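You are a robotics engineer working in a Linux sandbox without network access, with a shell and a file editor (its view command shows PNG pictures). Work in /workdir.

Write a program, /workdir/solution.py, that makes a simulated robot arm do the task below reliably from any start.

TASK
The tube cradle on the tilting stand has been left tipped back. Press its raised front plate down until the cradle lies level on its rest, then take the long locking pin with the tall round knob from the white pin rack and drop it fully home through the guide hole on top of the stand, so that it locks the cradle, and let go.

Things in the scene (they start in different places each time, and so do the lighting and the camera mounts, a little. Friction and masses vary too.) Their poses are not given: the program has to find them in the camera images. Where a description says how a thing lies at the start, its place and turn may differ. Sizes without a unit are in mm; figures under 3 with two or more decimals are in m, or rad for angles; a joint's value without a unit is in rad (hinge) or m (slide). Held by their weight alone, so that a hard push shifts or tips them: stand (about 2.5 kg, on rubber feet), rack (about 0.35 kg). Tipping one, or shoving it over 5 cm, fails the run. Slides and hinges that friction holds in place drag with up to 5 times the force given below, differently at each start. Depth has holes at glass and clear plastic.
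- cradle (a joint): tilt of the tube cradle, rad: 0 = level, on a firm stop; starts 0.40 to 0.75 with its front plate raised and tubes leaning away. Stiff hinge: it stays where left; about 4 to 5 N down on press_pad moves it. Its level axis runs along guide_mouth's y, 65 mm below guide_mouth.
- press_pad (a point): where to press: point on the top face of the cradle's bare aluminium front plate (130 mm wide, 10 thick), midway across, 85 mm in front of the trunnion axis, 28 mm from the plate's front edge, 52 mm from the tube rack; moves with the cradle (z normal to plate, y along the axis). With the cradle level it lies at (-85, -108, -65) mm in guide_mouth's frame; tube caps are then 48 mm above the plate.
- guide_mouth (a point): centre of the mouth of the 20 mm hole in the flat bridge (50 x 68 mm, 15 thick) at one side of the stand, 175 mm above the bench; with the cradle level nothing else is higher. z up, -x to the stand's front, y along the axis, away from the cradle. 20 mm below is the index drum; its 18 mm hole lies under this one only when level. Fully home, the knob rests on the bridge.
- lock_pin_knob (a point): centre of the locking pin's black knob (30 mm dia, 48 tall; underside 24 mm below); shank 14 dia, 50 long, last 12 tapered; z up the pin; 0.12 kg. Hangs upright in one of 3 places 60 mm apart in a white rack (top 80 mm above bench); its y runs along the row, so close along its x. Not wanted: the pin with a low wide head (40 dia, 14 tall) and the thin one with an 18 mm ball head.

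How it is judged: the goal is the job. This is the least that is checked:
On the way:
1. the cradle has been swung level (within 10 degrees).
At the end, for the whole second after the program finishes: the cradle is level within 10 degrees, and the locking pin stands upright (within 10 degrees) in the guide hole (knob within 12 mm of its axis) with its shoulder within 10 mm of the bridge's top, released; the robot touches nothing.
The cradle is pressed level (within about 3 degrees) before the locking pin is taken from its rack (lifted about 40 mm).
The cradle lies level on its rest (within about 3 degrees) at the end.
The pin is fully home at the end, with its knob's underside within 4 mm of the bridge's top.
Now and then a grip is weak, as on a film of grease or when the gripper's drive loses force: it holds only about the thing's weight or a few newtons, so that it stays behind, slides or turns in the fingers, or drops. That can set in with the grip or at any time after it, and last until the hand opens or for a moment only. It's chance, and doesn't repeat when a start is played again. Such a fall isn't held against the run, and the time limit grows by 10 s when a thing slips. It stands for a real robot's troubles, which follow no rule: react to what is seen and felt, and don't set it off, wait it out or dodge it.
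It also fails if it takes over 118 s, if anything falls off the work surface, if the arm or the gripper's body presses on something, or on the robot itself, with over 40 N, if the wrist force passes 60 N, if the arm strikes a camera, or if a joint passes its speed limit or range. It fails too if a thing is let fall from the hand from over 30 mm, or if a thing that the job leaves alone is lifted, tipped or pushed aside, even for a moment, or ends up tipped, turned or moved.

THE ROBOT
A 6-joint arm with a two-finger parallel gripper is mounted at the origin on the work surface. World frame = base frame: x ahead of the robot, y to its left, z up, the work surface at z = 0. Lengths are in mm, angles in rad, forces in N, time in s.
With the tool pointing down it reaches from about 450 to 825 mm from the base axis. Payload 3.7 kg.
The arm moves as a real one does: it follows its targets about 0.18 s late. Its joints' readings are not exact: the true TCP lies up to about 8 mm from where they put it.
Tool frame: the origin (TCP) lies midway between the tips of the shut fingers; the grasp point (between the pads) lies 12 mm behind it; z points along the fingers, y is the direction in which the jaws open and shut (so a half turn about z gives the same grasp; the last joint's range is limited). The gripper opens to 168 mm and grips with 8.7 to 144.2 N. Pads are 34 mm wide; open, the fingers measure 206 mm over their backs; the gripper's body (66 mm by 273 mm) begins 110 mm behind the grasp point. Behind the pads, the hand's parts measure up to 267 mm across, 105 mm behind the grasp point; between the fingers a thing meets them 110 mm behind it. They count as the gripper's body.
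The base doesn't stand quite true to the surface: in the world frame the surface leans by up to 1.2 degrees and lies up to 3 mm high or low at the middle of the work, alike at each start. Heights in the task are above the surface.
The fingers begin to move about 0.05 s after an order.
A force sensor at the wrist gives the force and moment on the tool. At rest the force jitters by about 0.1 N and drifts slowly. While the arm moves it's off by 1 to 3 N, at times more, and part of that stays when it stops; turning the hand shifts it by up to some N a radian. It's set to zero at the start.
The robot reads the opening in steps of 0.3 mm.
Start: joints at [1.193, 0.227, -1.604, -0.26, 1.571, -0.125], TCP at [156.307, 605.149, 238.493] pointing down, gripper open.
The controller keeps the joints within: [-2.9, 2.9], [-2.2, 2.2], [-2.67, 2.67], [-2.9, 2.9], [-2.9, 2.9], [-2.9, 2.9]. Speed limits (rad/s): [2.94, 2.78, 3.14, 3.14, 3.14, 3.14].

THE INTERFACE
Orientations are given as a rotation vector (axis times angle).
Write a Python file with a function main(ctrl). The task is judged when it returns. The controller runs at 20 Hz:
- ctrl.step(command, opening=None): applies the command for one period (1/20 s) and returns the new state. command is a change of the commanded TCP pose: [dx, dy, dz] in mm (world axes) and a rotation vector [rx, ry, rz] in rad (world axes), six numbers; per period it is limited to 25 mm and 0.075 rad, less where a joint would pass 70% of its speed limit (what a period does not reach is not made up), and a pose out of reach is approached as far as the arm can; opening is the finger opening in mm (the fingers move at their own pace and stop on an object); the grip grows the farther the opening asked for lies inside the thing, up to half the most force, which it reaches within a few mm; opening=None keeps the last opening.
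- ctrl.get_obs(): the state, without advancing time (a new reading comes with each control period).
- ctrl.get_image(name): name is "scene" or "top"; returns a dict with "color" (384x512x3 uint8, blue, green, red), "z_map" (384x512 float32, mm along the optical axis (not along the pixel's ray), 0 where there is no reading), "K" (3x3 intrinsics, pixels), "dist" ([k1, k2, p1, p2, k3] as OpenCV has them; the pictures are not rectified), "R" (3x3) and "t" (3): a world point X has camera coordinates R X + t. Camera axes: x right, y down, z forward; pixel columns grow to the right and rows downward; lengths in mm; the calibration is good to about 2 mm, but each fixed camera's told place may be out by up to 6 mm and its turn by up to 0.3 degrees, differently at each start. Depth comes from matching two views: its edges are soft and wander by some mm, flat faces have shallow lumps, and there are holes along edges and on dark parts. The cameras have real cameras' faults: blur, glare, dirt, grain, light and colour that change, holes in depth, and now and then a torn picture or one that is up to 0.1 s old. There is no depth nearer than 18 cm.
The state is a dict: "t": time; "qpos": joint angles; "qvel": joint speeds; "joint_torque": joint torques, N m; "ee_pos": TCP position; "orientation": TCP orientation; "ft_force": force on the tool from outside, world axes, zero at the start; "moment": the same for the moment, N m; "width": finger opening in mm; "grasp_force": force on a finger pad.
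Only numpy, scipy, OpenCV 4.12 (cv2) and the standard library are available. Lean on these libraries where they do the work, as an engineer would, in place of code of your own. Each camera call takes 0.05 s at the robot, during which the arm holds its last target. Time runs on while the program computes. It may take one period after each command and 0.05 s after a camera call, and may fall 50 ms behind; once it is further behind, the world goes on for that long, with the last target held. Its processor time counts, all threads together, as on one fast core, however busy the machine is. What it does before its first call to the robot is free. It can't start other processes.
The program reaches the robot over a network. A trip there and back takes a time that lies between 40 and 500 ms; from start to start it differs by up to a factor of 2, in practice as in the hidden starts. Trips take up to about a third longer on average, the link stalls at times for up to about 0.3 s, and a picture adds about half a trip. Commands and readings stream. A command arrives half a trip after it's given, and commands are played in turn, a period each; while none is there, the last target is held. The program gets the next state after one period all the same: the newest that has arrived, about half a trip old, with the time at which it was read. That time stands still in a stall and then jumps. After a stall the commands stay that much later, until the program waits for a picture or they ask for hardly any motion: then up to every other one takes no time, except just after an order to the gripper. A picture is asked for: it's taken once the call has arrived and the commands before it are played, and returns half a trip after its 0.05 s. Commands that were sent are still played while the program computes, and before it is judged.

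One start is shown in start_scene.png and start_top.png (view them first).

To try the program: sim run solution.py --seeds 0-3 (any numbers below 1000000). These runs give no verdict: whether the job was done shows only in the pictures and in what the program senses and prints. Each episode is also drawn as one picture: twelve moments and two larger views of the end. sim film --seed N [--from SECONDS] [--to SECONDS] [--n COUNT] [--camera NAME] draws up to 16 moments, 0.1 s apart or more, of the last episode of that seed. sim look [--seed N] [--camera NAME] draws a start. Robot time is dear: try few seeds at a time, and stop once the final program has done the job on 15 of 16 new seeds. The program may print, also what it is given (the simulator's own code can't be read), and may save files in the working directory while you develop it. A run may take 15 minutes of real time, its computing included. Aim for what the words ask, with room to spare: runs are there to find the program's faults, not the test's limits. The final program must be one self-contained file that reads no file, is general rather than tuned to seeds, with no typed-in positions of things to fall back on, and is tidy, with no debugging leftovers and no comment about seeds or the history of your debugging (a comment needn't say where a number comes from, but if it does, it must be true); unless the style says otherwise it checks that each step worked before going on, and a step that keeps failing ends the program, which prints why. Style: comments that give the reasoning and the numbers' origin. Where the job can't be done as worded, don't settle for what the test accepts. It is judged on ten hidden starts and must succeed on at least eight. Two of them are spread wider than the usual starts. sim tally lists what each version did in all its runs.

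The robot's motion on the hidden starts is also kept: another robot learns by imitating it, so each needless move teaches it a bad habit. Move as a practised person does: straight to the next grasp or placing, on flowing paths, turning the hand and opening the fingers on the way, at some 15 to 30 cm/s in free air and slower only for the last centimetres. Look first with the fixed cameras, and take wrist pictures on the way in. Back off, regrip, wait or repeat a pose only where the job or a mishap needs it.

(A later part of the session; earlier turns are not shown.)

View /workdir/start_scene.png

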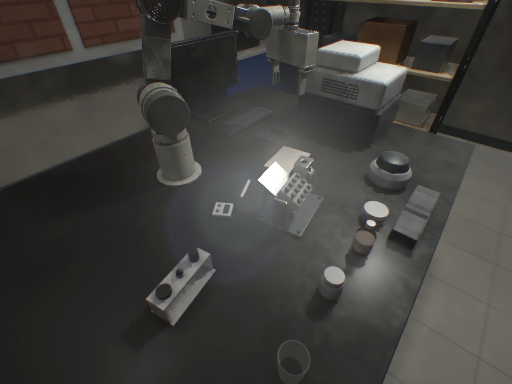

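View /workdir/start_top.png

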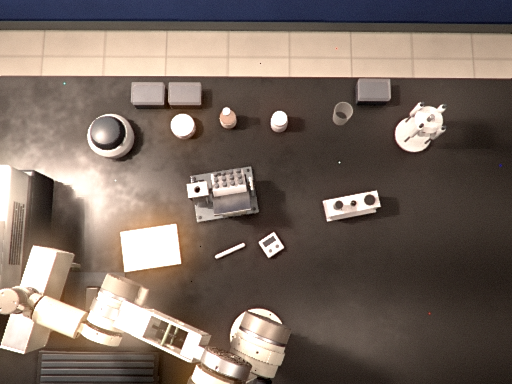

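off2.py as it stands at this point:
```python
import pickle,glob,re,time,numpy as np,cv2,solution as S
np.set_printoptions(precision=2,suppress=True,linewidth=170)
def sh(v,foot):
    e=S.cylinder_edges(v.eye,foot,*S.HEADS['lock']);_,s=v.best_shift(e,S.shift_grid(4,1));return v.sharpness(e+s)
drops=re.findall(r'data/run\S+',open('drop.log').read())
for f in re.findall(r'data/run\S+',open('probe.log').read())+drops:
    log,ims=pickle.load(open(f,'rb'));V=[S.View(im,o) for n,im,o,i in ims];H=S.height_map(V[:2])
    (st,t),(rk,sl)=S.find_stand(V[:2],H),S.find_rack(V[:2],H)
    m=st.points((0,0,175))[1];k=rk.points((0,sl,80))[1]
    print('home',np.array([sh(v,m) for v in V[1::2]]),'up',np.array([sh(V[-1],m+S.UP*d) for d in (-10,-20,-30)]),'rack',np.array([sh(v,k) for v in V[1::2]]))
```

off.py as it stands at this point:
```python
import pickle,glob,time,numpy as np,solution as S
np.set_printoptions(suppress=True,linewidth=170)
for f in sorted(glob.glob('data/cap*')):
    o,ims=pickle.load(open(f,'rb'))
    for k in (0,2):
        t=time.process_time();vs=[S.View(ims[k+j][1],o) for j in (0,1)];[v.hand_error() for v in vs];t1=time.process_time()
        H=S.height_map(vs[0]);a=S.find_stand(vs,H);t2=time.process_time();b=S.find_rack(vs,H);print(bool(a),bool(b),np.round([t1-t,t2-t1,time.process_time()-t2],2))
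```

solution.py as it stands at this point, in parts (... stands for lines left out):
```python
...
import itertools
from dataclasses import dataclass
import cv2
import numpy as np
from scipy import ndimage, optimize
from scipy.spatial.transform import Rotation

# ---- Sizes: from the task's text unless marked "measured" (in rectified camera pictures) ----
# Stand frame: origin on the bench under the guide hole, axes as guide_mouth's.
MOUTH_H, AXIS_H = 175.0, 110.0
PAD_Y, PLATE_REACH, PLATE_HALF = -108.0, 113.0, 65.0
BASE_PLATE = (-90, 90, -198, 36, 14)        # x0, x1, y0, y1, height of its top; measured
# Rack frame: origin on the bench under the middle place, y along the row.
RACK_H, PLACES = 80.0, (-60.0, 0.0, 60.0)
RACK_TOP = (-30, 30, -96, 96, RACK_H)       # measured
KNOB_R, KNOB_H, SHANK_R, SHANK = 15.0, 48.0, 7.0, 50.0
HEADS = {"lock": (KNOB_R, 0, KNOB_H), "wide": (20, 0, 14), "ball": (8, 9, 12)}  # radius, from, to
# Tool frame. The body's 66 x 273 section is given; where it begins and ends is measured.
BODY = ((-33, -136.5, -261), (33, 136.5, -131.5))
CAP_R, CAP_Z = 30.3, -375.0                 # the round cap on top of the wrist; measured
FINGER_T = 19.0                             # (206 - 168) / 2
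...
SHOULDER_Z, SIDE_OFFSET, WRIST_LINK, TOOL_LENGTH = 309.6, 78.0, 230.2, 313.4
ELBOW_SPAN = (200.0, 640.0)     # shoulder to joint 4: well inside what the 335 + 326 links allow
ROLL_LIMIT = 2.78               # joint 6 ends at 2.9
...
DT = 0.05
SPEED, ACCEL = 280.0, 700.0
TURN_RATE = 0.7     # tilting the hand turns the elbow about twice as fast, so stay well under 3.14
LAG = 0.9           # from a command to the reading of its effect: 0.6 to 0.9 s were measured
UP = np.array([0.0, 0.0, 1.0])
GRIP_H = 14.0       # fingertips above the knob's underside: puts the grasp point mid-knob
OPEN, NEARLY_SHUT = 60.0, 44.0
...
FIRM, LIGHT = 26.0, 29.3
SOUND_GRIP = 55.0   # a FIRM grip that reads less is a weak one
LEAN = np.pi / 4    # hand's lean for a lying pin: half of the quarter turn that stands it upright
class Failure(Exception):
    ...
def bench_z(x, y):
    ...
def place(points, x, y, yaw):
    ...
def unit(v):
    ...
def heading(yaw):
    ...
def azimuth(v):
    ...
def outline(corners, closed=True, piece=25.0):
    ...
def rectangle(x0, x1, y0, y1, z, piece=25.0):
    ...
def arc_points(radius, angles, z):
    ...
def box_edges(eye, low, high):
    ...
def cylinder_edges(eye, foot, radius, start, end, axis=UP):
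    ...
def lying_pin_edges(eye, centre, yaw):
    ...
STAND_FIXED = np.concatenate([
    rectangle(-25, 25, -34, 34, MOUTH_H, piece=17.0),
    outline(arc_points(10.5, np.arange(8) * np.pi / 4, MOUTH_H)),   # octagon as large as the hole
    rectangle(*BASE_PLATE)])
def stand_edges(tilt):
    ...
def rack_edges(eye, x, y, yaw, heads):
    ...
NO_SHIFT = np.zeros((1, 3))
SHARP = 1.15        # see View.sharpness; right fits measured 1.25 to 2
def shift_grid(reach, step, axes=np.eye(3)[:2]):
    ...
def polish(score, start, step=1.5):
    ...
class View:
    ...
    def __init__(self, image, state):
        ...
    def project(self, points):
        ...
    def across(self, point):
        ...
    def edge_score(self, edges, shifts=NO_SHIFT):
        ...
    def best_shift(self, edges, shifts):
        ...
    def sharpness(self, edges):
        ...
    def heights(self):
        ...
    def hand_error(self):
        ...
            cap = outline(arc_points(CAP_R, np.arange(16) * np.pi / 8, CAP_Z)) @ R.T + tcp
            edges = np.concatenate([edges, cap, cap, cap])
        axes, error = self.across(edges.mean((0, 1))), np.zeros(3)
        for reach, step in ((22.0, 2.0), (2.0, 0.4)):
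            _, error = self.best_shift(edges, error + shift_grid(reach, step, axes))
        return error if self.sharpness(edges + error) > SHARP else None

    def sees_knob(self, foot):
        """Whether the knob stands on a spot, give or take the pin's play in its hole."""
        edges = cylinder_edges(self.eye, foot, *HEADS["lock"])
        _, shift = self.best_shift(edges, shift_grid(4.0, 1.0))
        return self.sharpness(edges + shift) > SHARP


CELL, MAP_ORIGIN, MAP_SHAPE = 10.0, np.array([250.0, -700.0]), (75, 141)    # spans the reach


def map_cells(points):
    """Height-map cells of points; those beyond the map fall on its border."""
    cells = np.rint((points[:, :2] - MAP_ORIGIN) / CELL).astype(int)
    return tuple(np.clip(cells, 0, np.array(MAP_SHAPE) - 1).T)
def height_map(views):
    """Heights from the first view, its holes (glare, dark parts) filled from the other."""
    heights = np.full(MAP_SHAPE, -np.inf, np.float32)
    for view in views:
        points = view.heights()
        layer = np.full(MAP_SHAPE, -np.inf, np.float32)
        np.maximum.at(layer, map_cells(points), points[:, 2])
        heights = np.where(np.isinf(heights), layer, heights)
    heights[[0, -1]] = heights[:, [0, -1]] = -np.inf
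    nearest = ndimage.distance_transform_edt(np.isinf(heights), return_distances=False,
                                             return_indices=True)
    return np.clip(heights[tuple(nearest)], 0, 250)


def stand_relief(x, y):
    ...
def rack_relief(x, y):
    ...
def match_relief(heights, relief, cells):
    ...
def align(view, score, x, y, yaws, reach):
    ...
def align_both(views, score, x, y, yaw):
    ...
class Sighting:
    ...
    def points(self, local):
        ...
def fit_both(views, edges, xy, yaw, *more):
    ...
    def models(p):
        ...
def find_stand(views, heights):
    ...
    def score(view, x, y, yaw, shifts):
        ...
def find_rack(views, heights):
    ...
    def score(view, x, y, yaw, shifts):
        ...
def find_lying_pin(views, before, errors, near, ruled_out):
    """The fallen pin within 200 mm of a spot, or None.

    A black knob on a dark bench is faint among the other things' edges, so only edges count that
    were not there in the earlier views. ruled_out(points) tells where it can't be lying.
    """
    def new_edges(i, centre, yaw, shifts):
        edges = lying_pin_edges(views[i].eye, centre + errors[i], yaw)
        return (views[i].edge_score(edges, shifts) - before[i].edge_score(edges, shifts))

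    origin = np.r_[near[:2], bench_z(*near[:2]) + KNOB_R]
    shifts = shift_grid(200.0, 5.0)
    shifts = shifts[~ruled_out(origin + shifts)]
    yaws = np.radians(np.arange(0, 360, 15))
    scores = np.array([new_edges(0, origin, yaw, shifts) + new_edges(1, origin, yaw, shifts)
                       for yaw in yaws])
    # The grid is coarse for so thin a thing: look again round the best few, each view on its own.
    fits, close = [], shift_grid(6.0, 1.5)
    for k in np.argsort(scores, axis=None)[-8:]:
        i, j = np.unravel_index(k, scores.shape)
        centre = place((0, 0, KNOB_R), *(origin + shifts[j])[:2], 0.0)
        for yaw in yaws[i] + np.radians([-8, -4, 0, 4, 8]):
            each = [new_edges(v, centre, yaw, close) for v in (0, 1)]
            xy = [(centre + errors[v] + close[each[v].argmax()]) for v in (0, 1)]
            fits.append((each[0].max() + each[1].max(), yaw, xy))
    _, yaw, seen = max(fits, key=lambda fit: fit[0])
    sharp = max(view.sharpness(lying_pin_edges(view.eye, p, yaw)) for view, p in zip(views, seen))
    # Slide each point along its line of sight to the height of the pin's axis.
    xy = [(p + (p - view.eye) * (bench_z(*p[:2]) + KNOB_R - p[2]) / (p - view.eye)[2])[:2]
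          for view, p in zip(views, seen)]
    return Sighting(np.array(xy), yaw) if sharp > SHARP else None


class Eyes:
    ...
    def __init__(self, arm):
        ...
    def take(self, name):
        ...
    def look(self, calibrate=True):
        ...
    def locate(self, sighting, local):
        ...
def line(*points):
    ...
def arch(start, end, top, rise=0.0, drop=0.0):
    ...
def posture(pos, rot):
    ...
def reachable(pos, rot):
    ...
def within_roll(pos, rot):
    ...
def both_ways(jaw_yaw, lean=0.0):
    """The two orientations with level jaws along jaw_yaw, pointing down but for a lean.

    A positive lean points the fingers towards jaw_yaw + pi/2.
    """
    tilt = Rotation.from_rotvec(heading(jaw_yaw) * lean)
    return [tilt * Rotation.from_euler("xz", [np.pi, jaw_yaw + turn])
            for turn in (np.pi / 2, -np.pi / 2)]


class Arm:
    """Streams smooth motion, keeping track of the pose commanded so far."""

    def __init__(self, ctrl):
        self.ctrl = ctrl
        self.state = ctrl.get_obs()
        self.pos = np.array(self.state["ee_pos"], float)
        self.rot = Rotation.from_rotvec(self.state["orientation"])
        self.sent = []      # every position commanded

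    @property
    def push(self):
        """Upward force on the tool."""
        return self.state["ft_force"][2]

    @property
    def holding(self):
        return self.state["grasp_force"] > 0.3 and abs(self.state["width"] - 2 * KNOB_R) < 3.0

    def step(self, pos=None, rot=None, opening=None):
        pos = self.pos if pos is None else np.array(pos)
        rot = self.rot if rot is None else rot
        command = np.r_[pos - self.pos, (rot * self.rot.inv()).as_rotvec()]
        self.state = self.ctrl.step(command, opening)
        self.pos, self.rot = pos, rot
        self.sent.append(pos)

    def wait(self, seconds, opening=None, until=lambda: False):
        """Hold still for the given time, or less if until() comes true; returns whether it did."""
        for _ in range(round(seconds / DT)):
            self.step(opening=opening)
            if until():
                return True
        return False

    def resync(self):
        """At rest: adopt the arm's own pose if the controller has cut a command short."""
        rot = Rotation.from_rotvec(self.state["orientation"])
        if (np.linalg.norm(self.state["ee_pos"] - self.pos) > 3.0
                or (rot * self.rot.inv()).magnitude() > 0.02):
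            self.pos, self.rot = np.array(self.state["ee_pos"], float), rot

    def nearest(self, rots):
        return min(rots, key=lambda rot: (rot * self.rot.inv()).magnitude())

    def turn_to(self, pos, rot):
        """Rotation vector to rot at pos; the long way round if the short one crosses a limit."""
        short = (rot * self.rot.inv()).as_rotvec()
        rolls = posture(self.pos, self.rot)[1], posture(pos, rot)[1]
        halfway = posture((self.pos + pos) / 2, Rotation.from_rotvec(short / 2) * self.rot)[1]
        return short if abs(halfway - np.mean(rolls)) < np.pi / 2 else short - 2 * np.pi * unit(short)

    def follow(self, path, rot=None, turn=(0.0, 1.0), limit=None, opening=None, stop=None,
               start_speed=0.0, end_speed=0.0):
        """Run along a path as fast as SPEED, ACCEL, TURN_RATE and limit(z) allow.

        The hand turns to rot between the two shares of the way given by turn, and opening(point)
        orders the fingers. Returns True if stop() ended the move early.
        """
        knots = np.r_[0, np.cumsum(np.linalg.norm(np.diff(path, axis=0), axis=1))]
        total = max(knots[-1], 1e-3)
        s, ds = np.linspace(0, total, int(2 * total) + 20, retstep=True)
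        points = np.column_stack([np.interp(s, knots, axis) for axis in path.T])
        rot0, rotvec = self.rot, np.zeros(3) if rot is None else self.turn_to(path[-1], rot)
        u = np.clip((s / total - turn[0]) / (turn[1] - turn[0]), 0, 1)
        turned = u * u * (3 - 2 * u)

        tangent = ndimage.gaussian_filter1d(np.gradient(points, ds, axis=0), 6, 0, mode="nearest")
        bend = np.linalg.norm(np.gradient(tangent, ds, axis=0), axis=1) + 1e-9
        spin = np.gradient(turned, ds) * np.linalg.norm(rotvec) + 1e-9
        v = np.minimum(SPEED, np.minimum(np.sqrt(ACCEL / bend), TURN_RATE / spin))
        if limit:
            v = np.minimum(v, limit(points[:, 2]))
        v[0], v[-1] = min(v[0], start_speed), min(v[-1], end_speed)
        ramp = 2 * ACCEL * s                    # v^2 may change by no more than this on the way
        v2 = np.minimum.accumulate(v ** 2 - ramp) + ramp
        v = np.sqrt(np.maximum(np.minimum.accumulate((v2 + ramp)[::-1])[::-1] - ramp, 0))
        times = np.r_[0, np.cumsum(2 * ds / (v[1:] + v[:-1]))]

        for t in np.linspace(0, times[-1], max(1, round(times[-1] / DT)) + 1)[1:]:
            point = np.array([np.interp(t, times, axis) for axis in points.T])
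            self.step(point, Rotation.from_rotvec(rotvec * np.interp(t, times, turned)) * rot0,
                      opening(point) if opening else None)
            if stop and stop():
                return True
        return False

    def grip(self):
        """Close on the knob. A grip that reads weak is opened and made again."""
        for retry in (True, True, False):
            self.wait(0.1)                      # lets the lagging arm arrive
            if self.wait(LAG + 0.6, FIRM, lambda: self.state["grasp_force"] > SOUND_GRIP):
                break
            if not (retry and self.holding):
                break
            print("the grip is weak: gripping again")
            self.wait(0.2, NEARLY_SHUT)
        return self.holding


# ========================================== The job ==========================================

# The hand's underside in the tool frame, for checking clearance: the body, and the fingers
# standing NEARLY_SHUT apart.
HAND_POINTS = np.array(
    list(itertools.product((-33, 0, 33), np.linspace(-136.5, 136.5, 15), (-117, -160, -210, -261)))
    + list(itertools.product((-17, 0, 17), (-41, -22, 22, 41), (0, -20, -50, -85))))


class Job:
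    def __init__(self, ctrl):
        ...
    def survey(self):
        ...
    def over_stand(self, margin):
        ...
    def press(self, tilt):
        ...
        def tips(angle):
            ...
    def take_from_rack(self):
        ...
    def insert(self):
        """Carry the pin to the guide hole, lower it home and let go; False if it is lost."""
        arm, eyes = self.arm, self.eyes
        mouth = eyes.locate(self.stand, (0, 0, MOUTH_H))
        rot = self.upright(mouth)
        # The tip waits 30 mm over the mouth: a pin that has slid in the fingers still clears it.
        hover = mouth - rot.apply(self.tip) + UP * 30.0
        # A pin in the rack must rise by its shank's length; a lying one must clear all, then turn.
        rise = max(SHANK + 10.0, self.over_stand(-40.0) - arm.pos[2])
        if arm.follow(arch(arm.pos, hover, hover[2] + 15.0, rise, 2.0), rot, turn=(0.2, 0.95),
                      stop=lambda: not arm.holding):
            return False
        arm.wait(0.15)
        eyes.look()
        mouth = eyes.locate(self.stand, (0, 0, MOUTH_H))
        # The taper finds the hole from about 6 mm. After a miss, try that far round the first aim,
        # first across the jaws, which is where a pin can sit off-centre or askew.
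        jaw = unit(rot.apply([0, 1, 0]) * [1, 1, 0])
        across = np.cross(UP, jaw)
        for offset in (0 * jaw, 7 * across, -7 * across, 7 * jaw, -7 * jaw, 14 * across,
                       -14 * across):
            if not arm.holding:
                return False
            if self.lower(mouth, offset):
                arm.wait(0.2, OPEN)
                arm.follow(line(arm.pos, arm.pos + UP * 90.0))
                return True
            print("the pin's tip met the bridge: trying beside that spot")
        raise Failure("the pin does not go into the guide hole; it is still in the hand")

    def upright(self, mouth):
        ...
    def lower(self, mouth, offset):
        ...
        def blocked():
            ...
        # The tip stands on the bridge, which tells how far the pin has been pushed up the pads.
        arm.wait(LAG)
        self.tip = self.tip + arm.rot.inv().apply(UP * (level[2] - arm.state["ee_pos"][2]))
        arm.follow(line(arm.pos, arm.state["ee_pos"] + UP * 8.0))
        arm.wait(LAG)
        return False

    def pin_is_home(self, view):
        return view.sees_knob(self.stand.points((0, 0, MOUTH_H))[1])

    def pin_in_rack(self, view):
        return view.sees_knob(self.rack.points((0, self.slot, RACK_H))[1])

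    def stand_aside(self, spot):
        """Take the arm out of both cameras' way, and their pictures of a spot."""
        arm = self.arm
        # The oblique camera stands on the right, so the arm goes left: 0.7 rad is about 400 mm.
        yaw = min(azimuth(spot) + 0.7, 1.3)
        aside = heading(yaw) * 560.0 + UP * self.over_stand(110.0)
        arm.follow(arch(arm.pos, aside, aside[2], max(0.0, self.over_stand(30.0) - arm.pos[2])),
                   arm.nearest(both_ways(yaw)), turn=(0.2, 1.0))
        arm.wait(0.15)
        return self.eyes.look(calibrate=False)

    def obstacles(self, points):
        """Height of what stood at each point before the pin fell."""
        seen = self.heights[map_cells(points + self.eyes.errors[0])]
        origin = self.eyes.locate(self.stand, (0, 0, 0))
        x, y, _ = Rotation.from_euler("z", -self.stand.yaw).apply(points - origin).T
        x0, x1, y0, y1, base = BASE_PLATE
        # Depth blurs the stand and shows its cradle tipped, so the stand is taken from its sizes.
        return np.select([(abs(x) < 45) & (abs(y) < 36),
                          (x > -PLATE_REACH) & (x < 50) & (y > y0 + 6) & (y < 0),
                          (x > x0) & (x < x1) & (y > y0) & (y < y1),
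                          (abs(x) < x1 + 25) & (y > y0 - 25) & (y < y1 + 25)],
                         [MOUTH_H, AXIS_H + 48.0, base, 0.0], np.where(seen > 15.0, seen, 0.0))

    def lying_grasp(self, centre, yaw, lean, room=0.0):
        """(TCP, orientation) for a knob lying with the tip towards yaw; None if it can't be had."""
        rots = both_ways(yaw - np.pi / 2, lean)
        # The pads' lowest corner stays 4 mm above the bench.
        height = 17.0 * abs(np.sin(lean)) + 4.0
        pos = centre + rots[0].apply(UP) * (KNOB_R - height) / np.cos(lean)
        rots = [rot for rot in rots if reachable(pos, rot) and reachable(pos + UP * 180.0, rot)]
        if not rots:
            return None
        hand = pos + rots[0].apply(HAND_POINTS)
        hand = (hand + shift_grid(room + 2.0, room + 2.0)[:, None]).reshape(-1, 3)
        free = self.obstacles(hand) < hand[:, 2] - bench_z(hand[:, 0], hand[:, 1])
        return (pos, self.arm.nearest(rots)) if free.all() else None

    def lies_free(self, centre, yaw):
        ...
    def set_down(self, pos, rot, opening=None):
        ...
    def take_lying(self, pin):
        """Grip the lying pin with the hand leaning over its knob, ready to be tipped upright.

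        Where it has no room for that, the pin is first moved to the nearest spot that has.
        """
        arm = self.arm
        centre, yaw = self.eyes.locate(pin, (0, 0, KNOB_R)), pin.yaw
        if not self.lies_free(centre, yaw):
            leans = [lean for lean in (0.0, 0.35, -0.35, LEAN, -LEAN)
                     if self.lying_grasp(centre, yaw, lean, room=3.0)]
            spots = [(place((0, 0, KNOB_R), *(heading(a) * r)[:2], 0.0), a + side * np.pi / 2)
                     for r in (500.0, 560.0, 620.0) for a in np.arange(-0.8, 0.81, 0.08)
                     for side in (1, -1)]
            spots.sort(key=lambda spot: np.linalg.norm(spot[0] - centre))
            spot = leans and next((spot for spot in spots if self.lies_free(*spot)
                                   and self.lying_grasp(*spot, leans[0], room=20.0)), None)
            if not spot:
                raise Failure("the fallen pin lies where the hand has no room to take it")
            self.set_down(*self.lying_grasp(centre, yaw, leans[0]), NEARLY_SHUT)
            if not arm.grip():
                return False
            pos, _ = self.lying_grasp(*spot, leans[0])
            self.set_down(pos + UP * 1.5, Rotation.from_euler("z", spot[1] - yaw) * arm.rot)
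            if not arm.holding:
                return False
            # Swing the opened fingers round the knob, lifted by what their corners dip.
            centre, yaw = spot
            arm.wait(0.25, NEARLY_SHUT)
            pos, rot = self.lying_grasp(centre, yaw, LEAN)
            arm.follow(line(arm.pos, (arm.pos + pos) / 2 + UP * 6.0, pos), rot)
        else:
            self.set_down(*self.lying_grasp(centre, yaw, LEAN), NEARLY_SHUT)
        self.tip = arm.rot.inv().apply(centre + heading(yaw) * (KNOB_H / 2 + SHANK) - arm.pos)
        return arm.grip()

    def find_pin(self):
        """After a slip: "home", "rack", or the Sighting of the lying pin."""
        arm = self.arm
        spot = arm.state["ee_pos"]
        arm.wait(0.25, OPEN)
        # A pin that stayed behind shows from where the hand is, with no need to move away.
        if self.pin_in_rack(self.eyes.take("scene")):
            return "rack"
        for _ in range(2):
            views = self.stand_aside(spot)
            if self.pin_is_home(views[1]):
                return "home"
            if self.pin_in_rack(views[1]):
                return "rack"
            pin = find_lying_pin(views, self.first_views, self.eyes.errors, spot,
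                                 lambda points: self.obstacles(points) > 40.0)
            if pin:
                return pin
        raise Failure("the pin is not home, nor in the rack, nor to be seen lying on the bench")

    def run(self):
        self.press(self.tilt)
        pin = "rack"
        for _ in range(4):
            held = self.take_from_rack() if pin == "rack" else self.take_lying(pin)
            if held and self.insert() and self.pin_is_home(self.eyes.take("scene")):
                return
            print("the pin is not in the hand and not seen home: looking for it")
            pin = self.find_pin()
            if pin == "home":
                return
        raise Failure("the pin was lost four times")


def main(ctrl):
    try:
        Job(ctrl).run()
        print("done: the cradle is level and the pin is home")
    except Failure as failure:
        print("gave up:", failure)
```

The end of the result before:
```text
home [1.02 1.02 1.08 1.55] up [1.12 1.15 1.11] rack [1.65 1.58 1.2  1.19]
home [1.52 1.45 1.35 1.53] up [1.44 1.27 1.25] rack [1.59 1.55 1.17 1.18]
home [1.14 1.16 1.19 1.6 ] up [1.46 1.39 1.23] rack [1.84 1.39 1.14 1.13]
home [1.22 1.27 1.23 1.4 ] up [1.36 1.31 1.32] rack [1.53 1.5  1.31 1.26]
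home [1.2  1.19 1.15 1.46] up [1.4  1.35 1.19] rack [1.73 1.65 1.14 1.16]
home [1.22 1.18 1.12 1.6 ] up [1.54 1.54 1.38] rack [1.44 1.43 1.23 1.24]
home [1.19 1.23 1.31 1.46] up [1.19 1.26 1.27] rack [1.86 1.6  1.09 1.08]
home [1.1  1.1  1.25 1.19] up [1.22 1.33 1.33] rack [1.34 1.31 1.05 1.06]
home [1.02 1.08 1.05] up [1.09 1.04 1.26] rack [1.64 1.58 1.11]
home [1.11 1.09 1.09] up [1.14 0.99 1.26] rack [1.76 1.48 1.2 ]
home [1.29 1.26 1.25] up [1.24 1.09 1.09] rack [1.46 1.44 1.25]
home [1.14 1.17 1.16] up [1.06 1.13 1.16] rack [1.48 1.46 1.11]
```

```bash
cd /workdir; cat > off2.py <<'E'
import pickle,glob,re,time,numpy as np,cv2,solution as S
np.set_printoptions(precision=0,suppress=True,linewidth=200)
def prof(v,foot):
    out=[]
    for h in (24,36,48,60,72,84):
        p=foot+S.UP*h;q=p+S.shift_grid(6,3,v.across(p));uv=np.rint(v.project(q)).astype(int);d=v.depth[uv[:,1],uv[:,0]];d=d[d>0]
        out.append(np.median(d)-(v.R@p+v.t)[2] if len(d)>3 else np.nan)
    return np.array(out)
drops=re.findall(r'data/run\S+',open('drop.log').read());T=[]
for f in re.findall(r'data/run\S+',open('probe.log').read())+drops:
    log,ims=pickle.load(open(f,'rb'));V=[S.View(im,o) for n,im,o,i in ims];H=S.height_map(V[:2])
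    (st,t),(rk,sl)=S.find_stand(V[:2],H),S.find_rack(V[:2],H)
    m=st.points((0,0,175))[1];k=rk.points((0,sl,80))[1]
    print('home no',prof(V[1],m),'yes',prof(V[-1],m),'rack yes',prof(V[1],k),'no',prof(V[-1],k))
    c=V[-1].project(m+S.UP*24);K=4
    T.append(np.hstack([cv2.warpAffine(ims[-1][1]['color'],np.array([[K,0,100-c[0]*K],[0,K,120-c[1]*K]]),(200,240),flags=cv2.INTER_CUBIC),
      cv2.applyColorMap(cv2.warpAffine(np.clip((V[-1].depth-(V[-1].R@m+V[-1].t)[2]+60),0,255).astype(np.uint8),np.array([[K,0,100-c[0]*K],[0,K,120-c[1]*K]]),(200,240),flags=0),cv2.COLORMAP_TURBO)]))
cv2.imwrite('a.png',np.vstack([np.hstack(T[:4]),np.hstack(T[4:8])]))
E
python3 off2.py
```

View /workdir/a.png

```text
home no [364. 407. 426. 421. 413. 408.] yes [-24. -23.  10. 316. 402. 400.] rack yes [-26. -16.  -1.  55. 211. 231.] no [ 29.  49. 168. 186. 205. 226.]
home no [ 32. 273. 291. 314. 362. 385.] yes [-24. -17.  -7. -36. -48. 155.] rack yes [-22. -16.  -3. 233. 250. 270.] no [ 38. 164. 199. 228. 249. 268.]
home no [ 33. 334. 363. 391. 416. 445.] yes [-28. -28. -15. 353. 418. 441.] rack yes [-32. -25. -14.  -1.  74. 171.] no [ 14.  24.  37. 104. 152. 167.]
home no [ 30.  56. 283. 322. 344. 368.] yes [-22. -17.  -6.  24. 326. 360.] rack yes [-22. -16.   1. 195. 231. 260.] no [  38.   53.   72.   nan   nan -390.]
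home no [ 34. 401. 426. 453. 481. 517.] yes [-18. -19.  -6.  nan 484. 518.] rack yes [-23. -18.  -4.  14. 171. 205.] no [ 23.  39.  76. 145. 186. 203.]
home no [ 30. 313. 343. 369. 398. 428.] yes [-27. -27. -18.   6. 402. 427.] rack yes [-25. -25.  -6. 117. 262. 289.] no [ 21.  46.  75. 108. 259. 284.]
home no [376. 415. 444. 478. 511. 546.] yes [-12. -11.   3. 462. 511. 547.] rack yes [-25. -16.  -3.  12. 172. 198.] no [ 22.  35.  52. 158. 182. 198.]
home no [ 39.  82. 369. 398. 430. 454.] yes [-17. -15.  -6.  38. 428. 452.] rack yes [-18. -17.  -7. 202. 286. 311.] no [ 39. 200. 226. 252. 278. 301.]
home no [373. 425. 452. 476. 474. 463.] yes [ 62. 420. 447. 473. 475. 464.] rack yes [-24. -16.  -2.  22. 188. 218.] no [ 29.  65. 158. 175. 199. 228.]
home no [ 49. 420. 453. 479. 484. 463.] yes [194. 394. 448. 480. 484. 468.] rack yes [-21. -13.  -1.  45. 205. 220.] no [ 30.  60. 163. 179. 201. 222.]
home no [ 33. 262. 288. 328. 351. 372.] yes [ 35. 268. 294. 332. 355. 377.] rack yes [ -8.  -5.  14. 230. 261. 286.] no [ 52. 211. 228. 248. 269. 284.]
home no [ 38. 331. 355. 384. 414. 433.] yes [ 44. 299. 356. 382. 412. 435.] rack yes [-17.  -8.   3. 233. 266. 287.] no [ 46. 189. 221. 245. 265. 289.]
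```

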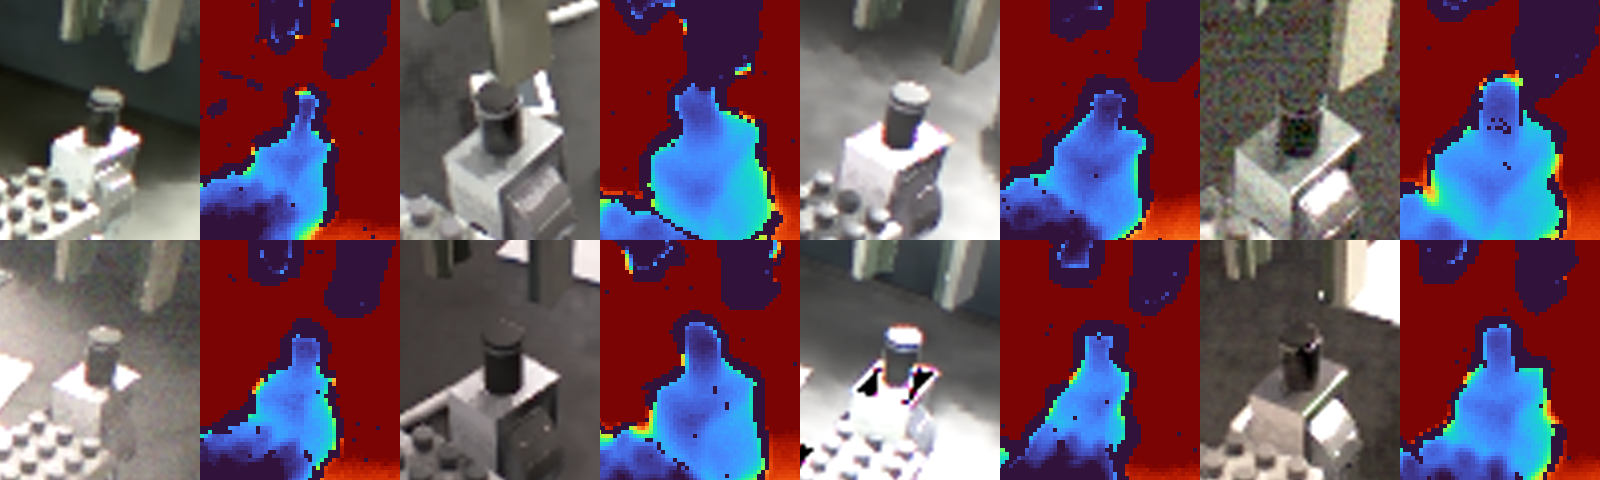

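```bash
cd /workdir; cat > ed.py <<'E'
s=open('solution.py').read()
def rep(a,b):
    global s
    assert s.count(a)==1,(a,s.count(a)); s=s.replace(a,b)
def between(a,b,new):
    global s
    i=s.index(a);j=s.index(b,i) if b else len(s);s=s[:i]+new+s[j:]
def save(): open('solution.py','w').write(s)
E
python3 - <<'E'
from ed import *
between('    def sees_knob','CELL, MAP_ORIGIN','''    def sees_knob(self, point):
        """Whether the knob fills a point on its axis, judged by the depth there.

        Its surface measured 5 to 30 mm nearer than such a point; the background 24 mm or more
        farther.
        """
        cols, rows = np.rint(self.project(point + shift_grid(6.0, 2.0, self.across(point)))).T
        depths = ndimage.map_coordinates(self.depth, [rows, cols], order=0)
        beyond = depths[depths > 0] - (self.R @ point + self.t)[2]
        return len(beyond) > 0 and -45.0 < np.median(beyond) < 9.0


''')
between('    def pin_is_home','    def stand_aside','''    def upright_pin(self, scene):
        """Where the oblique view shows the pin standing: "home", "high", "rack" or None."""
        # A pin that is home ends 48 mm over the bridge; one stuck on the drum about 25 mm higher.
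        for where, thing, local in (("high", self.stand, (0, 0, MOUTH_H + 70.0)),
                                    ("home", self.stand, (0, 0, MOUTH_H + 36.0)),
                                    ("rack", self.rack, (0, self.slot, RACK_H + 36.0))):
            if scene.sees_knob(thing.points(local)[1]):
                return where
        return None

''')
between('    def find_pin','def main','''    def find_pin(self):
        """With the hand open and raised: where the pin stands, or its Sighting if it lies."""
        spot = self.arm.state["ee_pos"]
        # A standing pin shows from where the hand is, with no need to move away.
        found = self.upright_pin(self.eyes.take("scene"))
        for _ in range(2):
            if not found:
                views = self.stand_aside(spot)
                found = self.upright_pin(views[1]) or find_lying_pin(
                    views, self.first_views, self.eyes.errors, spot,
                    lambda points: self.obstacles(points) > 40.0)
        if not found:
            raise Failure("the pin is not home, nor in the rack, nor to be seen lying on the bench")
        return found

    def run(self):
        arm = self.arm
        self.press(self.tilt)
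        pin = "rack"
        for _ in range(5):
            if pin == "high":
                print("the pin stands on the drum: pressing the cradle again, so that it drops in")
                self.press(0.15)
            elif not ((self.take_from_rack() if pin == "rack" else self.take_lying(pin))
                      and self.insert()):
                print("the pin has slipped out of the fingers")
            # Let go if need be, and withdraw until the fingers are well clear of a seated knob.
            if arm.holding:
                arm.wait(0.2, OPEN)
            clear = np.r_[arm.pos[:2], max(arm.pos[2], self.over_stand(115.0))]
            arm.follow(line(arm.pos, clear),
                       opening=lambda point: OPEN if point[2] > self.over_stand(0.0) else None)
            pin = self.find_pin()
            if pin == "home":
                return
        raise Failure("the pin is still not home after five tries")


''')
rep('''                arm.wait(0.2, OPEN)
                arm.follow(line(arm.pos, arm.pos + UP * 90.0))
''','')
rep("lower it home and let go; False","lower it home; False")
save()
E
cat > off3.py <<'E'
import pickle,glob,re,sys,time,numpy as np,cv2,solution as S
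np.set_printoptions(precision=2,suppress=True,linewidth=200)
class C:
    def __init__(s,ims): s.ims=ims;s.k=0;s.o=ims[0][2]
    def get_obs(s): return s.o
    def get_image(s,n):
        e=next(e for e in s.ims[s.k:s.k+2] if e[0]==n);s.o=e[2];return e[1]
T=[]
for f in re.findall(r'data/run\S+',open('drop.log').read()):
    log,ims=pickle.load(open(f,'rb'));c=C(ims);J=S.Job(c);c.k=2;J.eyes.look();c.k=4;V=J.eyes.look(False)
    spot=(J.stand.xy[0]+J.rack.xy[0])/2;t=time.process_time()
    print(J.upright_pin(V[1]));p=S.find_lying_pin(V,J.first_views,J.eyes.errors,spot,lambda q:J.obstacles(q)>40);print(p,time.process_time()-t)
    if p is None: continue
    cen=J.eyes.locate(p,(0,0,15));print(cen,J.lies_free(cen,p.yaw),[J.lying_grasp(cen,p.yaw,l,3.) is not None for l in (0,.35,-.35,.785,-.785)])
    row=[]
    for v,q,im in zip(V,p.points((0,0,15)),ims[4:]):
        uv=v.project(S.lying_pin_edges(v.eye,q,p.yaw));cc=uv.reshape(-1,2).mean(0);K=6
        a=cv2.warpAffine(cv2.undistort(im[1]['color'],im[1]['K'],np.array(im[1]['dist'])),np.array([[K,0,200-cc[0]*K],[0,K,200-cc[1]*K]]),(400,400),flags=cv2.INTER_CUBIC)
        for x in ((uv-cc)*K+200).reshape(-1,2): cv2.circle(a,tuple(np.rint(x).astype(int)),2,(0,0,255),-1)
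        row.append(a)
    T.append(np.vstack(row))
cv2.imwrite('a.png',np.hstack(T))
E
OMP_NUM_THREADS=1 python3 off3.py
```

View /workdir/a.png

```text
None
Sighting(xy=array([[566.97,  35.37],
       [565.97,  41.06]]), yaw=np.float64(1.9024088846738194)) 9.875148527999999
[565.07  34.01  11.62] False [False, False, False, False, False]
None
Sighting(xy=array([[548.25,  98.17],
       [548.32, 104.25]]), yaw=np.float64(4.310963252425994)) 9.947493289999999
[552.9   95.89  11.76] False [True, False, False, False, False]
None
Sighting(xy=array([[ 572.9 , -124.34],
       [ 566.61, -127.02]]), yaw=np.float64(4.782202150464463)) 10.504630249000002
[ 568.81 -131.06   11.72] False [False, True, False, True, False]
None
Sighting(xy=array([[554.51,  11.81],
       [543.46,   9.22]]), yaw=np.float64(1.8325957145940461)) 10.990484453999997
[547.13   4.53  11.95] False [False, False, False, False, False]
```

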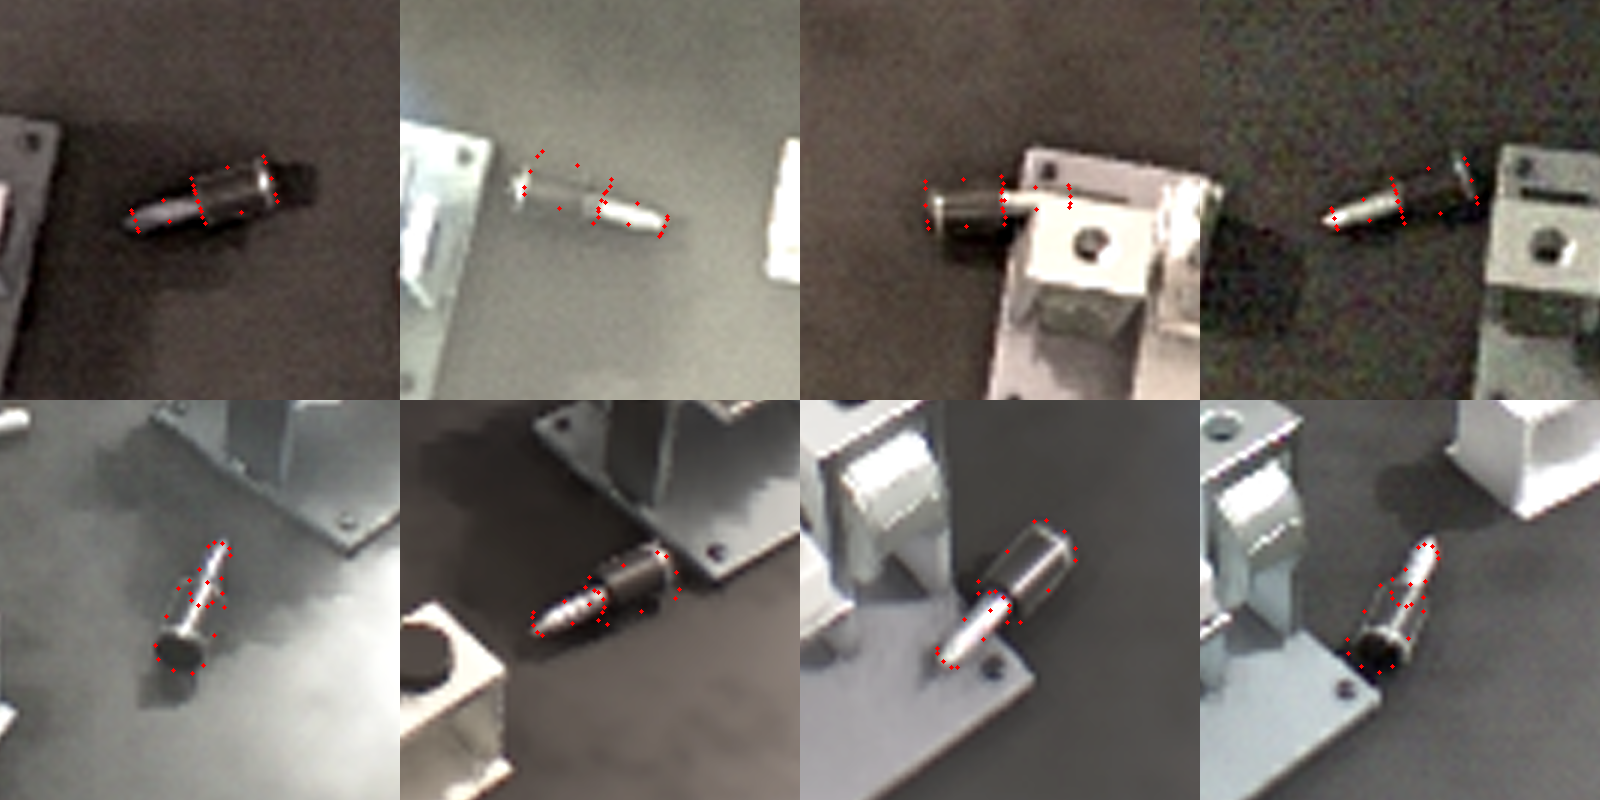

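```bash
cd /workdir; python3 - <<'E'
from ed import *
rep('''    shifts = shifts[~ruled_out(origin + shifts)]
''','''    shifts = shifts[~ruled_out(origin + shifts)]
    # To save time, try only the 400 spots round which the pictures have gained most contrast.
    gain = 0.0
    for now, then, error in zip(views, before, errors):
        change = np.linalg.norm(now.gradient, axis=2) - np.linalg.norm(then.gradient, axis=2)
        cols, rows = now.project(origin + shifts + error).T
        gain += ndimage.map_coordinates(cv2.GaussianBlur(change, (0, 0), 5.0), [rows, cols], order=0)
    shifts = shifts[np.argsort(gain)[-400:]]
''')
rep("[-8:]","[-5:]")
save()
E
cat >> off3.py <<'E'
E
sed -i 's/^    row=\[\]/    g=S.shift_grid(150,10)+cen;print((J.obstacles(g).reshape(31,31)[::-2,::-1]).astype(int));row=[]/' off3.py; OMP_NUM_THREADS=1 python3 off3.py
```

```text
None
Sighting(xy=array([[566.97,  35.37],
       [565.97,  41.06]]), yaw=np.float64(1.9024088846738194)) 0.892251162
[565.07  34.01  11.62] False [False, False, False, False, False]
[[  0   0   0   0   0   0   0   0  16   0   0   0   0   0   0   0   0   0   0   0   0   0   0   0   0   0   0   0   0   0   0]
 [  0   0   0   0   0   0   0   0   0   0   0   0   0   0   0   0  15  15   0   0   0   0   0   0   0   0   0   0   0  15   0]
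 [  0   0   0  20  17   0   0   0   0   0   0   0   0   0   0   0   0   0   0   0   0   0   0   0   0   0   0   0   0   0  22]
 [  0   0   0   0   0   0   0   0   0   0   0   0   0   0  15  16  15   0   0   0   0   0   0   0   0   0   0   0   0   0   0]
 [  0   0   0   0   0   0   0   0   0   0   0   0   0   0   0   0   0   0   0   0   0   0   0   0   0   0   0   0   0   0   0]
 [  0   0   0   0   0   0   0   0   0   0   0   0   0   0   0   0   0   0   0   0   0   0   0   0   0   0   0   0   0   0   0]
 [ 14  14  14  14   0   0   0   0   0   0   0   0   0   0   0   0   0   0   0   0   0   0   0   0   0   0   0   0   0   0   0]
 [ 14  14  14  14   0   0   0   0   0   0   0   0   0   0   0   0   0   0   0   0   0   0   0   0   0   0   0   0   0   0   0]
 [158 158 158   0   0   0   0   0   0   0   0   0   0   0   0   0   0   0  17  16   0   0   0   0   0   0   0  15   0   0   0]
 [158 158  14   0   0   0   0   0   0   0   0   0   0   0   0   0   0   0   0   0   0   0   0   0   0   0   0   0   0   0  17]
 [158 158  14   0   0   0   0   0   0   0   0   0   0   0   0   0   0   0   0   0   0   0   0   0   0  15  20  23  76  48  59]
 [158 158   0   0   0   0   0   0   0   0   0   0   0   0   0   0   0   0   0   0   0   0   0   0   0   0  22  39  75  91 121]
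 [158  14   0   0   0   0   0   0   0   0   0   0   0   0   0   0   0   0   0   0   0   0   0   0   0   0  21  52  81  99 110]
 [158   0   0   0   0   0   0   0   0   0   0   0   0   0   0   0   0   0   0   0   0   0   0  16   0   0  16  59  71  81  71]
 [ 14   0   0   0   0   0   0   0   0   0   0   0   0   0   0   0   0   0   0   0   0   0   0   0   0   0   0   0  15   0   0]
 [  0   0   0   0   0   0   0  15   0   0   0   0   0   0   0   0   0   0   0   0   0   0   0   0   0   0   0   0   0   0   0]]
None
Sighting(xy=array([[548.25,  98.17],
       [548.32, 104.25]]), yaw=np.float64(4.310963252425994)) 0.9003020189999997
[552.9   95.89  11.76] False [True, False, False, False, False]
[[  0   0   0   0   0   0   0  15   0   0  15   0   0   0   0   0   0   0   0  15   0  19   0   0   0   0   0   0   0   0   0]
 [  0   0   0   0   0   0   0  15   0   0   0   0   0   0   0   0   0   0   0   0   0   0   0   0   0   0   0   0   0   0   0]
 [  0   0   0   0   0   0   0   0   0   0   0   0   0   0   0   0   0   0   0   0   0   0   0   0   0   0   0   0  19   0   0]
 [  0   0   0   0   0   0   0   0   0   0   0   0   0   0   0   0   0   0   0   0   0   0   0   0   0   0   0   0   0   0   0]
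 [  0   0   0   0   0   0   0   0   0   0   0   0   0   0   0  17  16   0   0   0   0   0   0   0   0   0   0  16   0   0   0]
 [ 14  14  14   0   0   0   0   0   0   0   0   0   0   0   0   0   0   0   0   0   0   0   0   0   0   0   0   0   0   0   0]
 [ 14  14  14  14  14  14  14  14  14  14  14   0   0   0   0   0   0   0   0   0   0   0   0   0   0   0   0   0  19  24  16]
 [158 158  14  14  14  14  14  14  14  14   0   0   0   0   0   0   0   0   0   0   0   0   0   0   0   0   0  15  32  52  50]
 [158 158 158 158 158 158 158 158 158  14   0   0   0   0   0   0   0   0   0   0   0   0   0   0   0   0   0  16  18  58  82]
 [158 158 158 158 158 158 158 158 158   0   0   0   0   0   0   0   0   0   0   0   0   0   0   0   0   0   0   0   0  80  91]
 [158 158 158 158 158 158 158 158  14   0   0   0   0   0  15   0   0   0   0   0   0   0   0   0   0   0   0   0   0   0  33]
 [158 158 158 158 158 158 158 158   0   0   0   0   0   0   0   0   0   0   0   0   0   0   0   0   0   0   0   0   0   0   0]
 [158 158 158 158 158 158 158  14   0   0   0   0   0   0   0   0   0   0   0   0  18   0   0   0   0   0   0   0   0   0   0]
 [158 158 158 158 158 158 158   0   0   0   0   0   0   0   0   0   0   0   0   0   0   0   0   0  16  19   0   0   0   0   0]
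 [158 158 158 158 158 158  14   0   0   0   0   0   0   0   0   0   0   0   0   0   0   0   0   0   0   0  16   0   0   0   0]
 [158 158 158 158 158 158   0   0   0   0   0   0   0   0  15   0   0   0   0   0   0   0   0   0   0   0   0   0   0  18  20]]
None
Sighting(xy=array([[ 572.9 , -124.34],
       [ 566.61, -127.02]]), yaw=np.float64(4.782202150464463)) 0.6552426779999996
[ 568.81 -131.06   11.72] False [False, True, False, True, False]
[[  0   0   0   0   0   0   0   0   0   0   0   0   0   0   0   0   0   0   0   0   0   0   0  17   0   0   0   0   0   0   0]
 [  0   0   0   0   0   0   0   0  20   0   0   0   0   0   0   0   0   0  17   0   0   0   0   0   0   0   0   0   0   0   0]
 [  0   0   0   0   0   0   0   0   0   0   0   0   0   0   0   0   0   0   0   0   0   0   0   0  19   0   0   0   0   0   0]
 [  0   0   0   0  15   0   0   0   0   0   0   0   0   0   0   0   0   0   0   0   0   0   0   0   0   0  19   0   0   0   0]
 [  0   0   0   0  20   0   0  18   0   0   0   0   0   0   0   0   0   0   0   0   0   0   0   0   0   0   0   0   0   0   0]
 [  0   0   0   0  16   0   0   0   0   0   0   0   0   0   0   0   0   0   0   0   0   0   0   0   0   0   0   0   0   0   0]
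 [  0   0   0   0   0   0   0   0   0   0   0   0   0   0   0   0   0   0   0  14  14  14  14  14  14   0   0   0   0   0   0]
 [  0   0   0   0   0   0   0   0   0   0   0   0   0   0   0   0   0   0   0  14  14  14  14  14  14  14  14  14  14  14  14]
 [  0   0   0   0   0   0   0   0   0   0   0   0   0   0   0   0   0   0   0 175 175  14 158 158  14  14  14  14  14  14  14]
 [  0   0   0   0   0   0   0   0   0   0   0   0   0   0   0   0   0   0 175 175 175 175 175 175 175 175 158 158 158 158 158]
 [  0   0   0   0   0   0   0   0   0   0   0   0   0   0   0   0   0   0 175 175 175 175 175 175 175 158 158 158 158 158 158]
 [  0   0   0   0   0   0   0   0   0   0   0   0   0   0   0   0   0   0 175 175 175 175 175 175 175 158 158 158 158 158 158]
 [  0   0  16   0  17   0   0   0   0   0   0   0   0   0   0   0   0 175 175 175 175 175 175 175 175 158 158 158 158 158 158]
 [  0   0   0   0   0   0   0   0   0   0   0  15   0   0   0   0   0  14  14  14  14 158 158 158 158 158 158 158 158 158 158]
 [  0   0   0   0   0   0   0   0   0   0  15  18   0   0   0   0   0  14  14  14 158 158 158 158 158 158 158 158 158 158 158]
 [ 16   0   0   0   0   0   0   0  17  15  15   0   0  17   0   0   0   0   0   0 158 158 158 158 158 158 158 158 158 158 158]]
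None
Sighting(xy=array([[554.51,  11.81],
       [543.46,   9.22]]), yaw=np.float64(1.8325957145940461)) 0.8414212200000009
[547.13   4.53  11.95] False [False, False, False, False, False]
[[  0   0   0   0   0   0   0   0   0   0   0   0   0   0   0   0   0   0   0   0   0   0  17  18   0   0   0   0   0   0   0]
 [  0   0   0   0   0   0   0   0   0   0   0   0   0   0   0   0   0   0   0   0   0   0   0   0   0   0  18  15   0   0   0]
 [  0   0   0   0   0   0   0   0   0   0   0   0   0   0   0   0   0   0   0   0   0   0   0   0   0   0   0   0   0   0   0]
 [  0   0   0   0   0  15  15   0   0   0   0   0   0   0   0  18   0   0   0  15   0   0   0   0   0   0   0   0   0   0   0]
 [  0   0   0   0   0   0   0   0   0   0   0   0   0   0  23   0   0   0   0  19   0   0   0   0   0   0   0   0   0   0   0]
 [  0   0   0   0  15   0  17  15   0   0   0   0  15  15  15   0   0   0   0   0   0   0   0   0   0   0   0   0   0   0   0]
 [  0   0   0  16  17  21  15  17   0   0   0   0   0   0  18   0   0   0   0   0  14   0   0   0   0   0   0   0   0   0   0]
 [ 33  18   0  16   0  15   0   0  18   0   0   0   0   0   0   0  15   0   0   0  14  14  14  14  14  14  14  14  14  14  14]
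 [ 79  63  25   0   0   0   0   0   0   0  19   0   0   0   0   0   0   0   0  14  14  14  14  14  14  14  14  14  14  14  14]
 [ 87  50   0   0   0   0   0   0   0   0   0   0   0   0   0   0   0   0   0 175 175 175 175 175 175 175 158 158 158 158 158]
 [ 59  21   0  15   0   0  15  18  17   0   0   0   0   0  15   0   0   0   0 175 175 175 175 175 175 175 158 158 158 158 158]
 [ 16   0   0   0   0   0   0   0   0   0   0   0   0   0   0   0   0   0   0 175 175 175 175 175 175 175 158 158 158 158 158]
 [ 20  19   0  15   0   0   0   0   0   0   0   0   0   0   0   0   0   0 175 175 175 175 175 175 175 175 158 158 158 158 158]
 [  0   0   0   0   0   0   0   0   0   0   0   0   0   0   0   0   0   0  14  14  14  14 158 158 175 158 158 158 158 158 158]
 [  0   0   0   0   0   0   0   0   0   0   0   0   0   0   0   0   0   0  14  14  14 158 158 158 158 158 158 158 158 158 158]
 [  0   0   0   0   0   0   0   0   0   0   0   0   0   0   0   0   0   0   0   0  14 158 158 158 158 158 158 158 158 158 158]]
```

```bash
cd /workdir; python3 - <<'E'
from ed import *
between('    heights = np.full(MAP_SHAPE, -np.inf','    return np.clip(heights[tuple','''    heights = np.full(MAP_SHAPE, np.nan, np.float32)
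    for view in views:
        points = view.heights()
        cells = np.ravel_multi_index(map_cells(points), MAP_SHAPE)
        total, count = (np.bincount(cells, weights, heights.size).reshape(MAP_SHAPE)
                        for weights in (points[:, 2], None))
        fill = np.isnan(heights) & (count > 0)
        heights[fill] = total[fill] / count[fill]
    heights[[0, -1]] = heights[:, [0, -1]] = np.nan
    nearest = ndimage.distance_transform_edt(np.isnan(heights), return_distances=False,
                                             return_indices=True)
''')
between('        seen = self.heights[map','    def lying_grasp','''        heights = self.heights[map_cells(points + self.eyes.errors[0])]
        heights = np.where(heights > 16.0, heights, 0.0)    # 4 times the depth's noise
        # Depth blurs the stand and shows its cradle tipped, so the stand is taken from its sizes.
        origin = self.eyes.locate(self.stand, (0, 0, 0))
        x, y, _ = Rotation.from_euler("z", -self.stand.yaw).apply(points - origin).T
        for x0, x1, y0, y1, height in STAND_BLOCKS:
            heights[(x > x0) & (x < x1) & (y > y0) & (y < y1)] = height
        return heights

''')
rep('''# Rack frame:''','''# The level stand as blocks of that form, each overriding those before: its surroundings, base,
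# front plate, uprights, drum, tubes, bridge. Partly measured.
STAND_BLOCKS = ((-120, 115, -225, 60, 0), BASE_PLATE, (-PLATE_REACH, 36, -173, -43, AXIS_H),
                (-27, 27, -195, 0, 135), (-46, 46, -24, 24, 155), (-36, 36, -173, -43, 158),
                (-26, 26, -35, 35, MOUTH_H))
# Rack frame:''')
rep("(500.0, 560.0, 620.0)","(530.0, 580.0, 630.0)")
rep("(-117, -160, -210, -261)","(-120, -140, -165, -210, -261)")
save()
E
sed -i 's/g=S.shift_grid.*;row=/row=/' off3.py; OMP_NUM_THREADS=1 python3 off3.py; OMP_NUM_THREADS=1 python3 off.py 2>&1 | head -3; sed -i 's/S.height_map(vs\[0\])/S.height_map(vs)/; s/print(bool(a),bool(b),/print(a[0].xy.ravel().round(),round(a[0].yaw,2),round(a[1],2),b[0].xy.ravel().round(),round(b[0].yaw,2),b[1],/' off.py;  OMP_NUM_THREADS=1 python3 off.py
```

```text
None
Sighting(xy=array([[566.97,  35.37],
       [565.97,  41.06]]), yaw=np.float64(1.9024088846738194)) 0.8462380220000001
[565.07  34.01  11.62] False [True, True, True, False, False]
None
Sighting(xy=array([[548.25,  98.17],
       [548.32, 104.25]]), yaw=np.float64(4.310963252425994)) 0.909622304
[552.9   95.89  11.76] False [True, False, True, False, True]
None
Sighting(xy=array([[ 571.41, -124.37],
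       [ 566.62, -127.05]]), yaw=np.float64(4.782202150464463)) 0.5967846130000005
[ 567.56 -130.91   11.74] False [False, True, False, True, False]
None
Sighting(xy=array([[554.57,  11.85],
       [543.51,   9.26]]), yaw=np.float64(1.8325957145940461)) 1.0956619419999996
[547.19   4.57  11.95] False [False, False, True, False, True]
Traceback (most recent call last):
  File "/workdir/off.py", line 7, in <module>
    H=S.height_map(vs[0]);a=S.find_stand(vs,H);t2=time.process_time();b=S.find_rack(vs,H);print(bool(a),bool(b),np.round([t1-t,t2-t1,time.process_time()-t2],2))
[562. -30. 568. -41.] 0.22 0.56 [603. 328. 606. 321.] -0.05 0.0 [0.11 0.59 0.81]
[562. -30. 568. -41.] 0.22 0.56 [602. 328. 605. 321.] -0.04 0.0 [0.12 0.47 0.52]
[563. 398. 550. 406.] -0.21 0.7 [569. -96. 555. -91.] -0.22 60.0 [0.08 0.4  0.44]
[563. 398. 550. 407.] -0.21 0.7 [569. -96. 555. -90.] -0.22 60.0 [0.09 0.49 0.67]
[ 521. -197.  518. -191.] 0.04 0.5 [526.  98. 521. 106.] -0.17 0.0 [0.13 0.66 0.78]
[ 521. -197.  518. -191.] 0.04 0.5 [526.  99. 521. 107.] -0.17 0.0 [0.12 0.53 0.44]
[695. 193. 682. 199.] -0.25 0.7 [ 682. -282.  671. -282.] 0.11 60.0 [0.13 0.65 0.7 ]
[694. 193. 683. 200.] -0.25 0.63 [ 682. -282.  670. -282.] 0.12 60.0 [0.14 0.46 0.53]
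[672. 205. 669. 215.] -0.22 0.63 [ 622. -331.  620. -327.] -0.16 60.0 [0.11 0.58 0.3 ]
[672. 205. 669. 216.] -0.22 0.63 [ 622. -331.  620. -327.] -0.16 60.0 [0.09 0.44 0.51]
[ 644. -136.  645. -135.] -0.12 0.69 [695. 210. 693. 216.] -0.23 -60.0 [0.11 0.5  0.54]
[ 644. -136.  645. -135.] -0.12 0.69 [695. 210. 691. 214.] -0.23 -60.0 [0.09 0.63 0.49]
[557. 283. 558. 293.] -0.07 0.46 [ 589. -223.  587. -215.] -0.09 60.0 [0.08 0.41 0.55]
[557. 283. 557. 293.] -0.07 0.46 [ 589. -223.  587. -215.] -0.09 60.0 [0.11 0.62 0.54]
[527. -50. 522. -45.] -0.14 0.61 [539. 264. 534. 275.] 0.16 0.0 [0.1  0.42 0.47]
[528. -50. 522. -45.] -0.14 0.61 [539. 264. 534. 275.] 0.16 0.0 [0.1  0.46 0.49]
```

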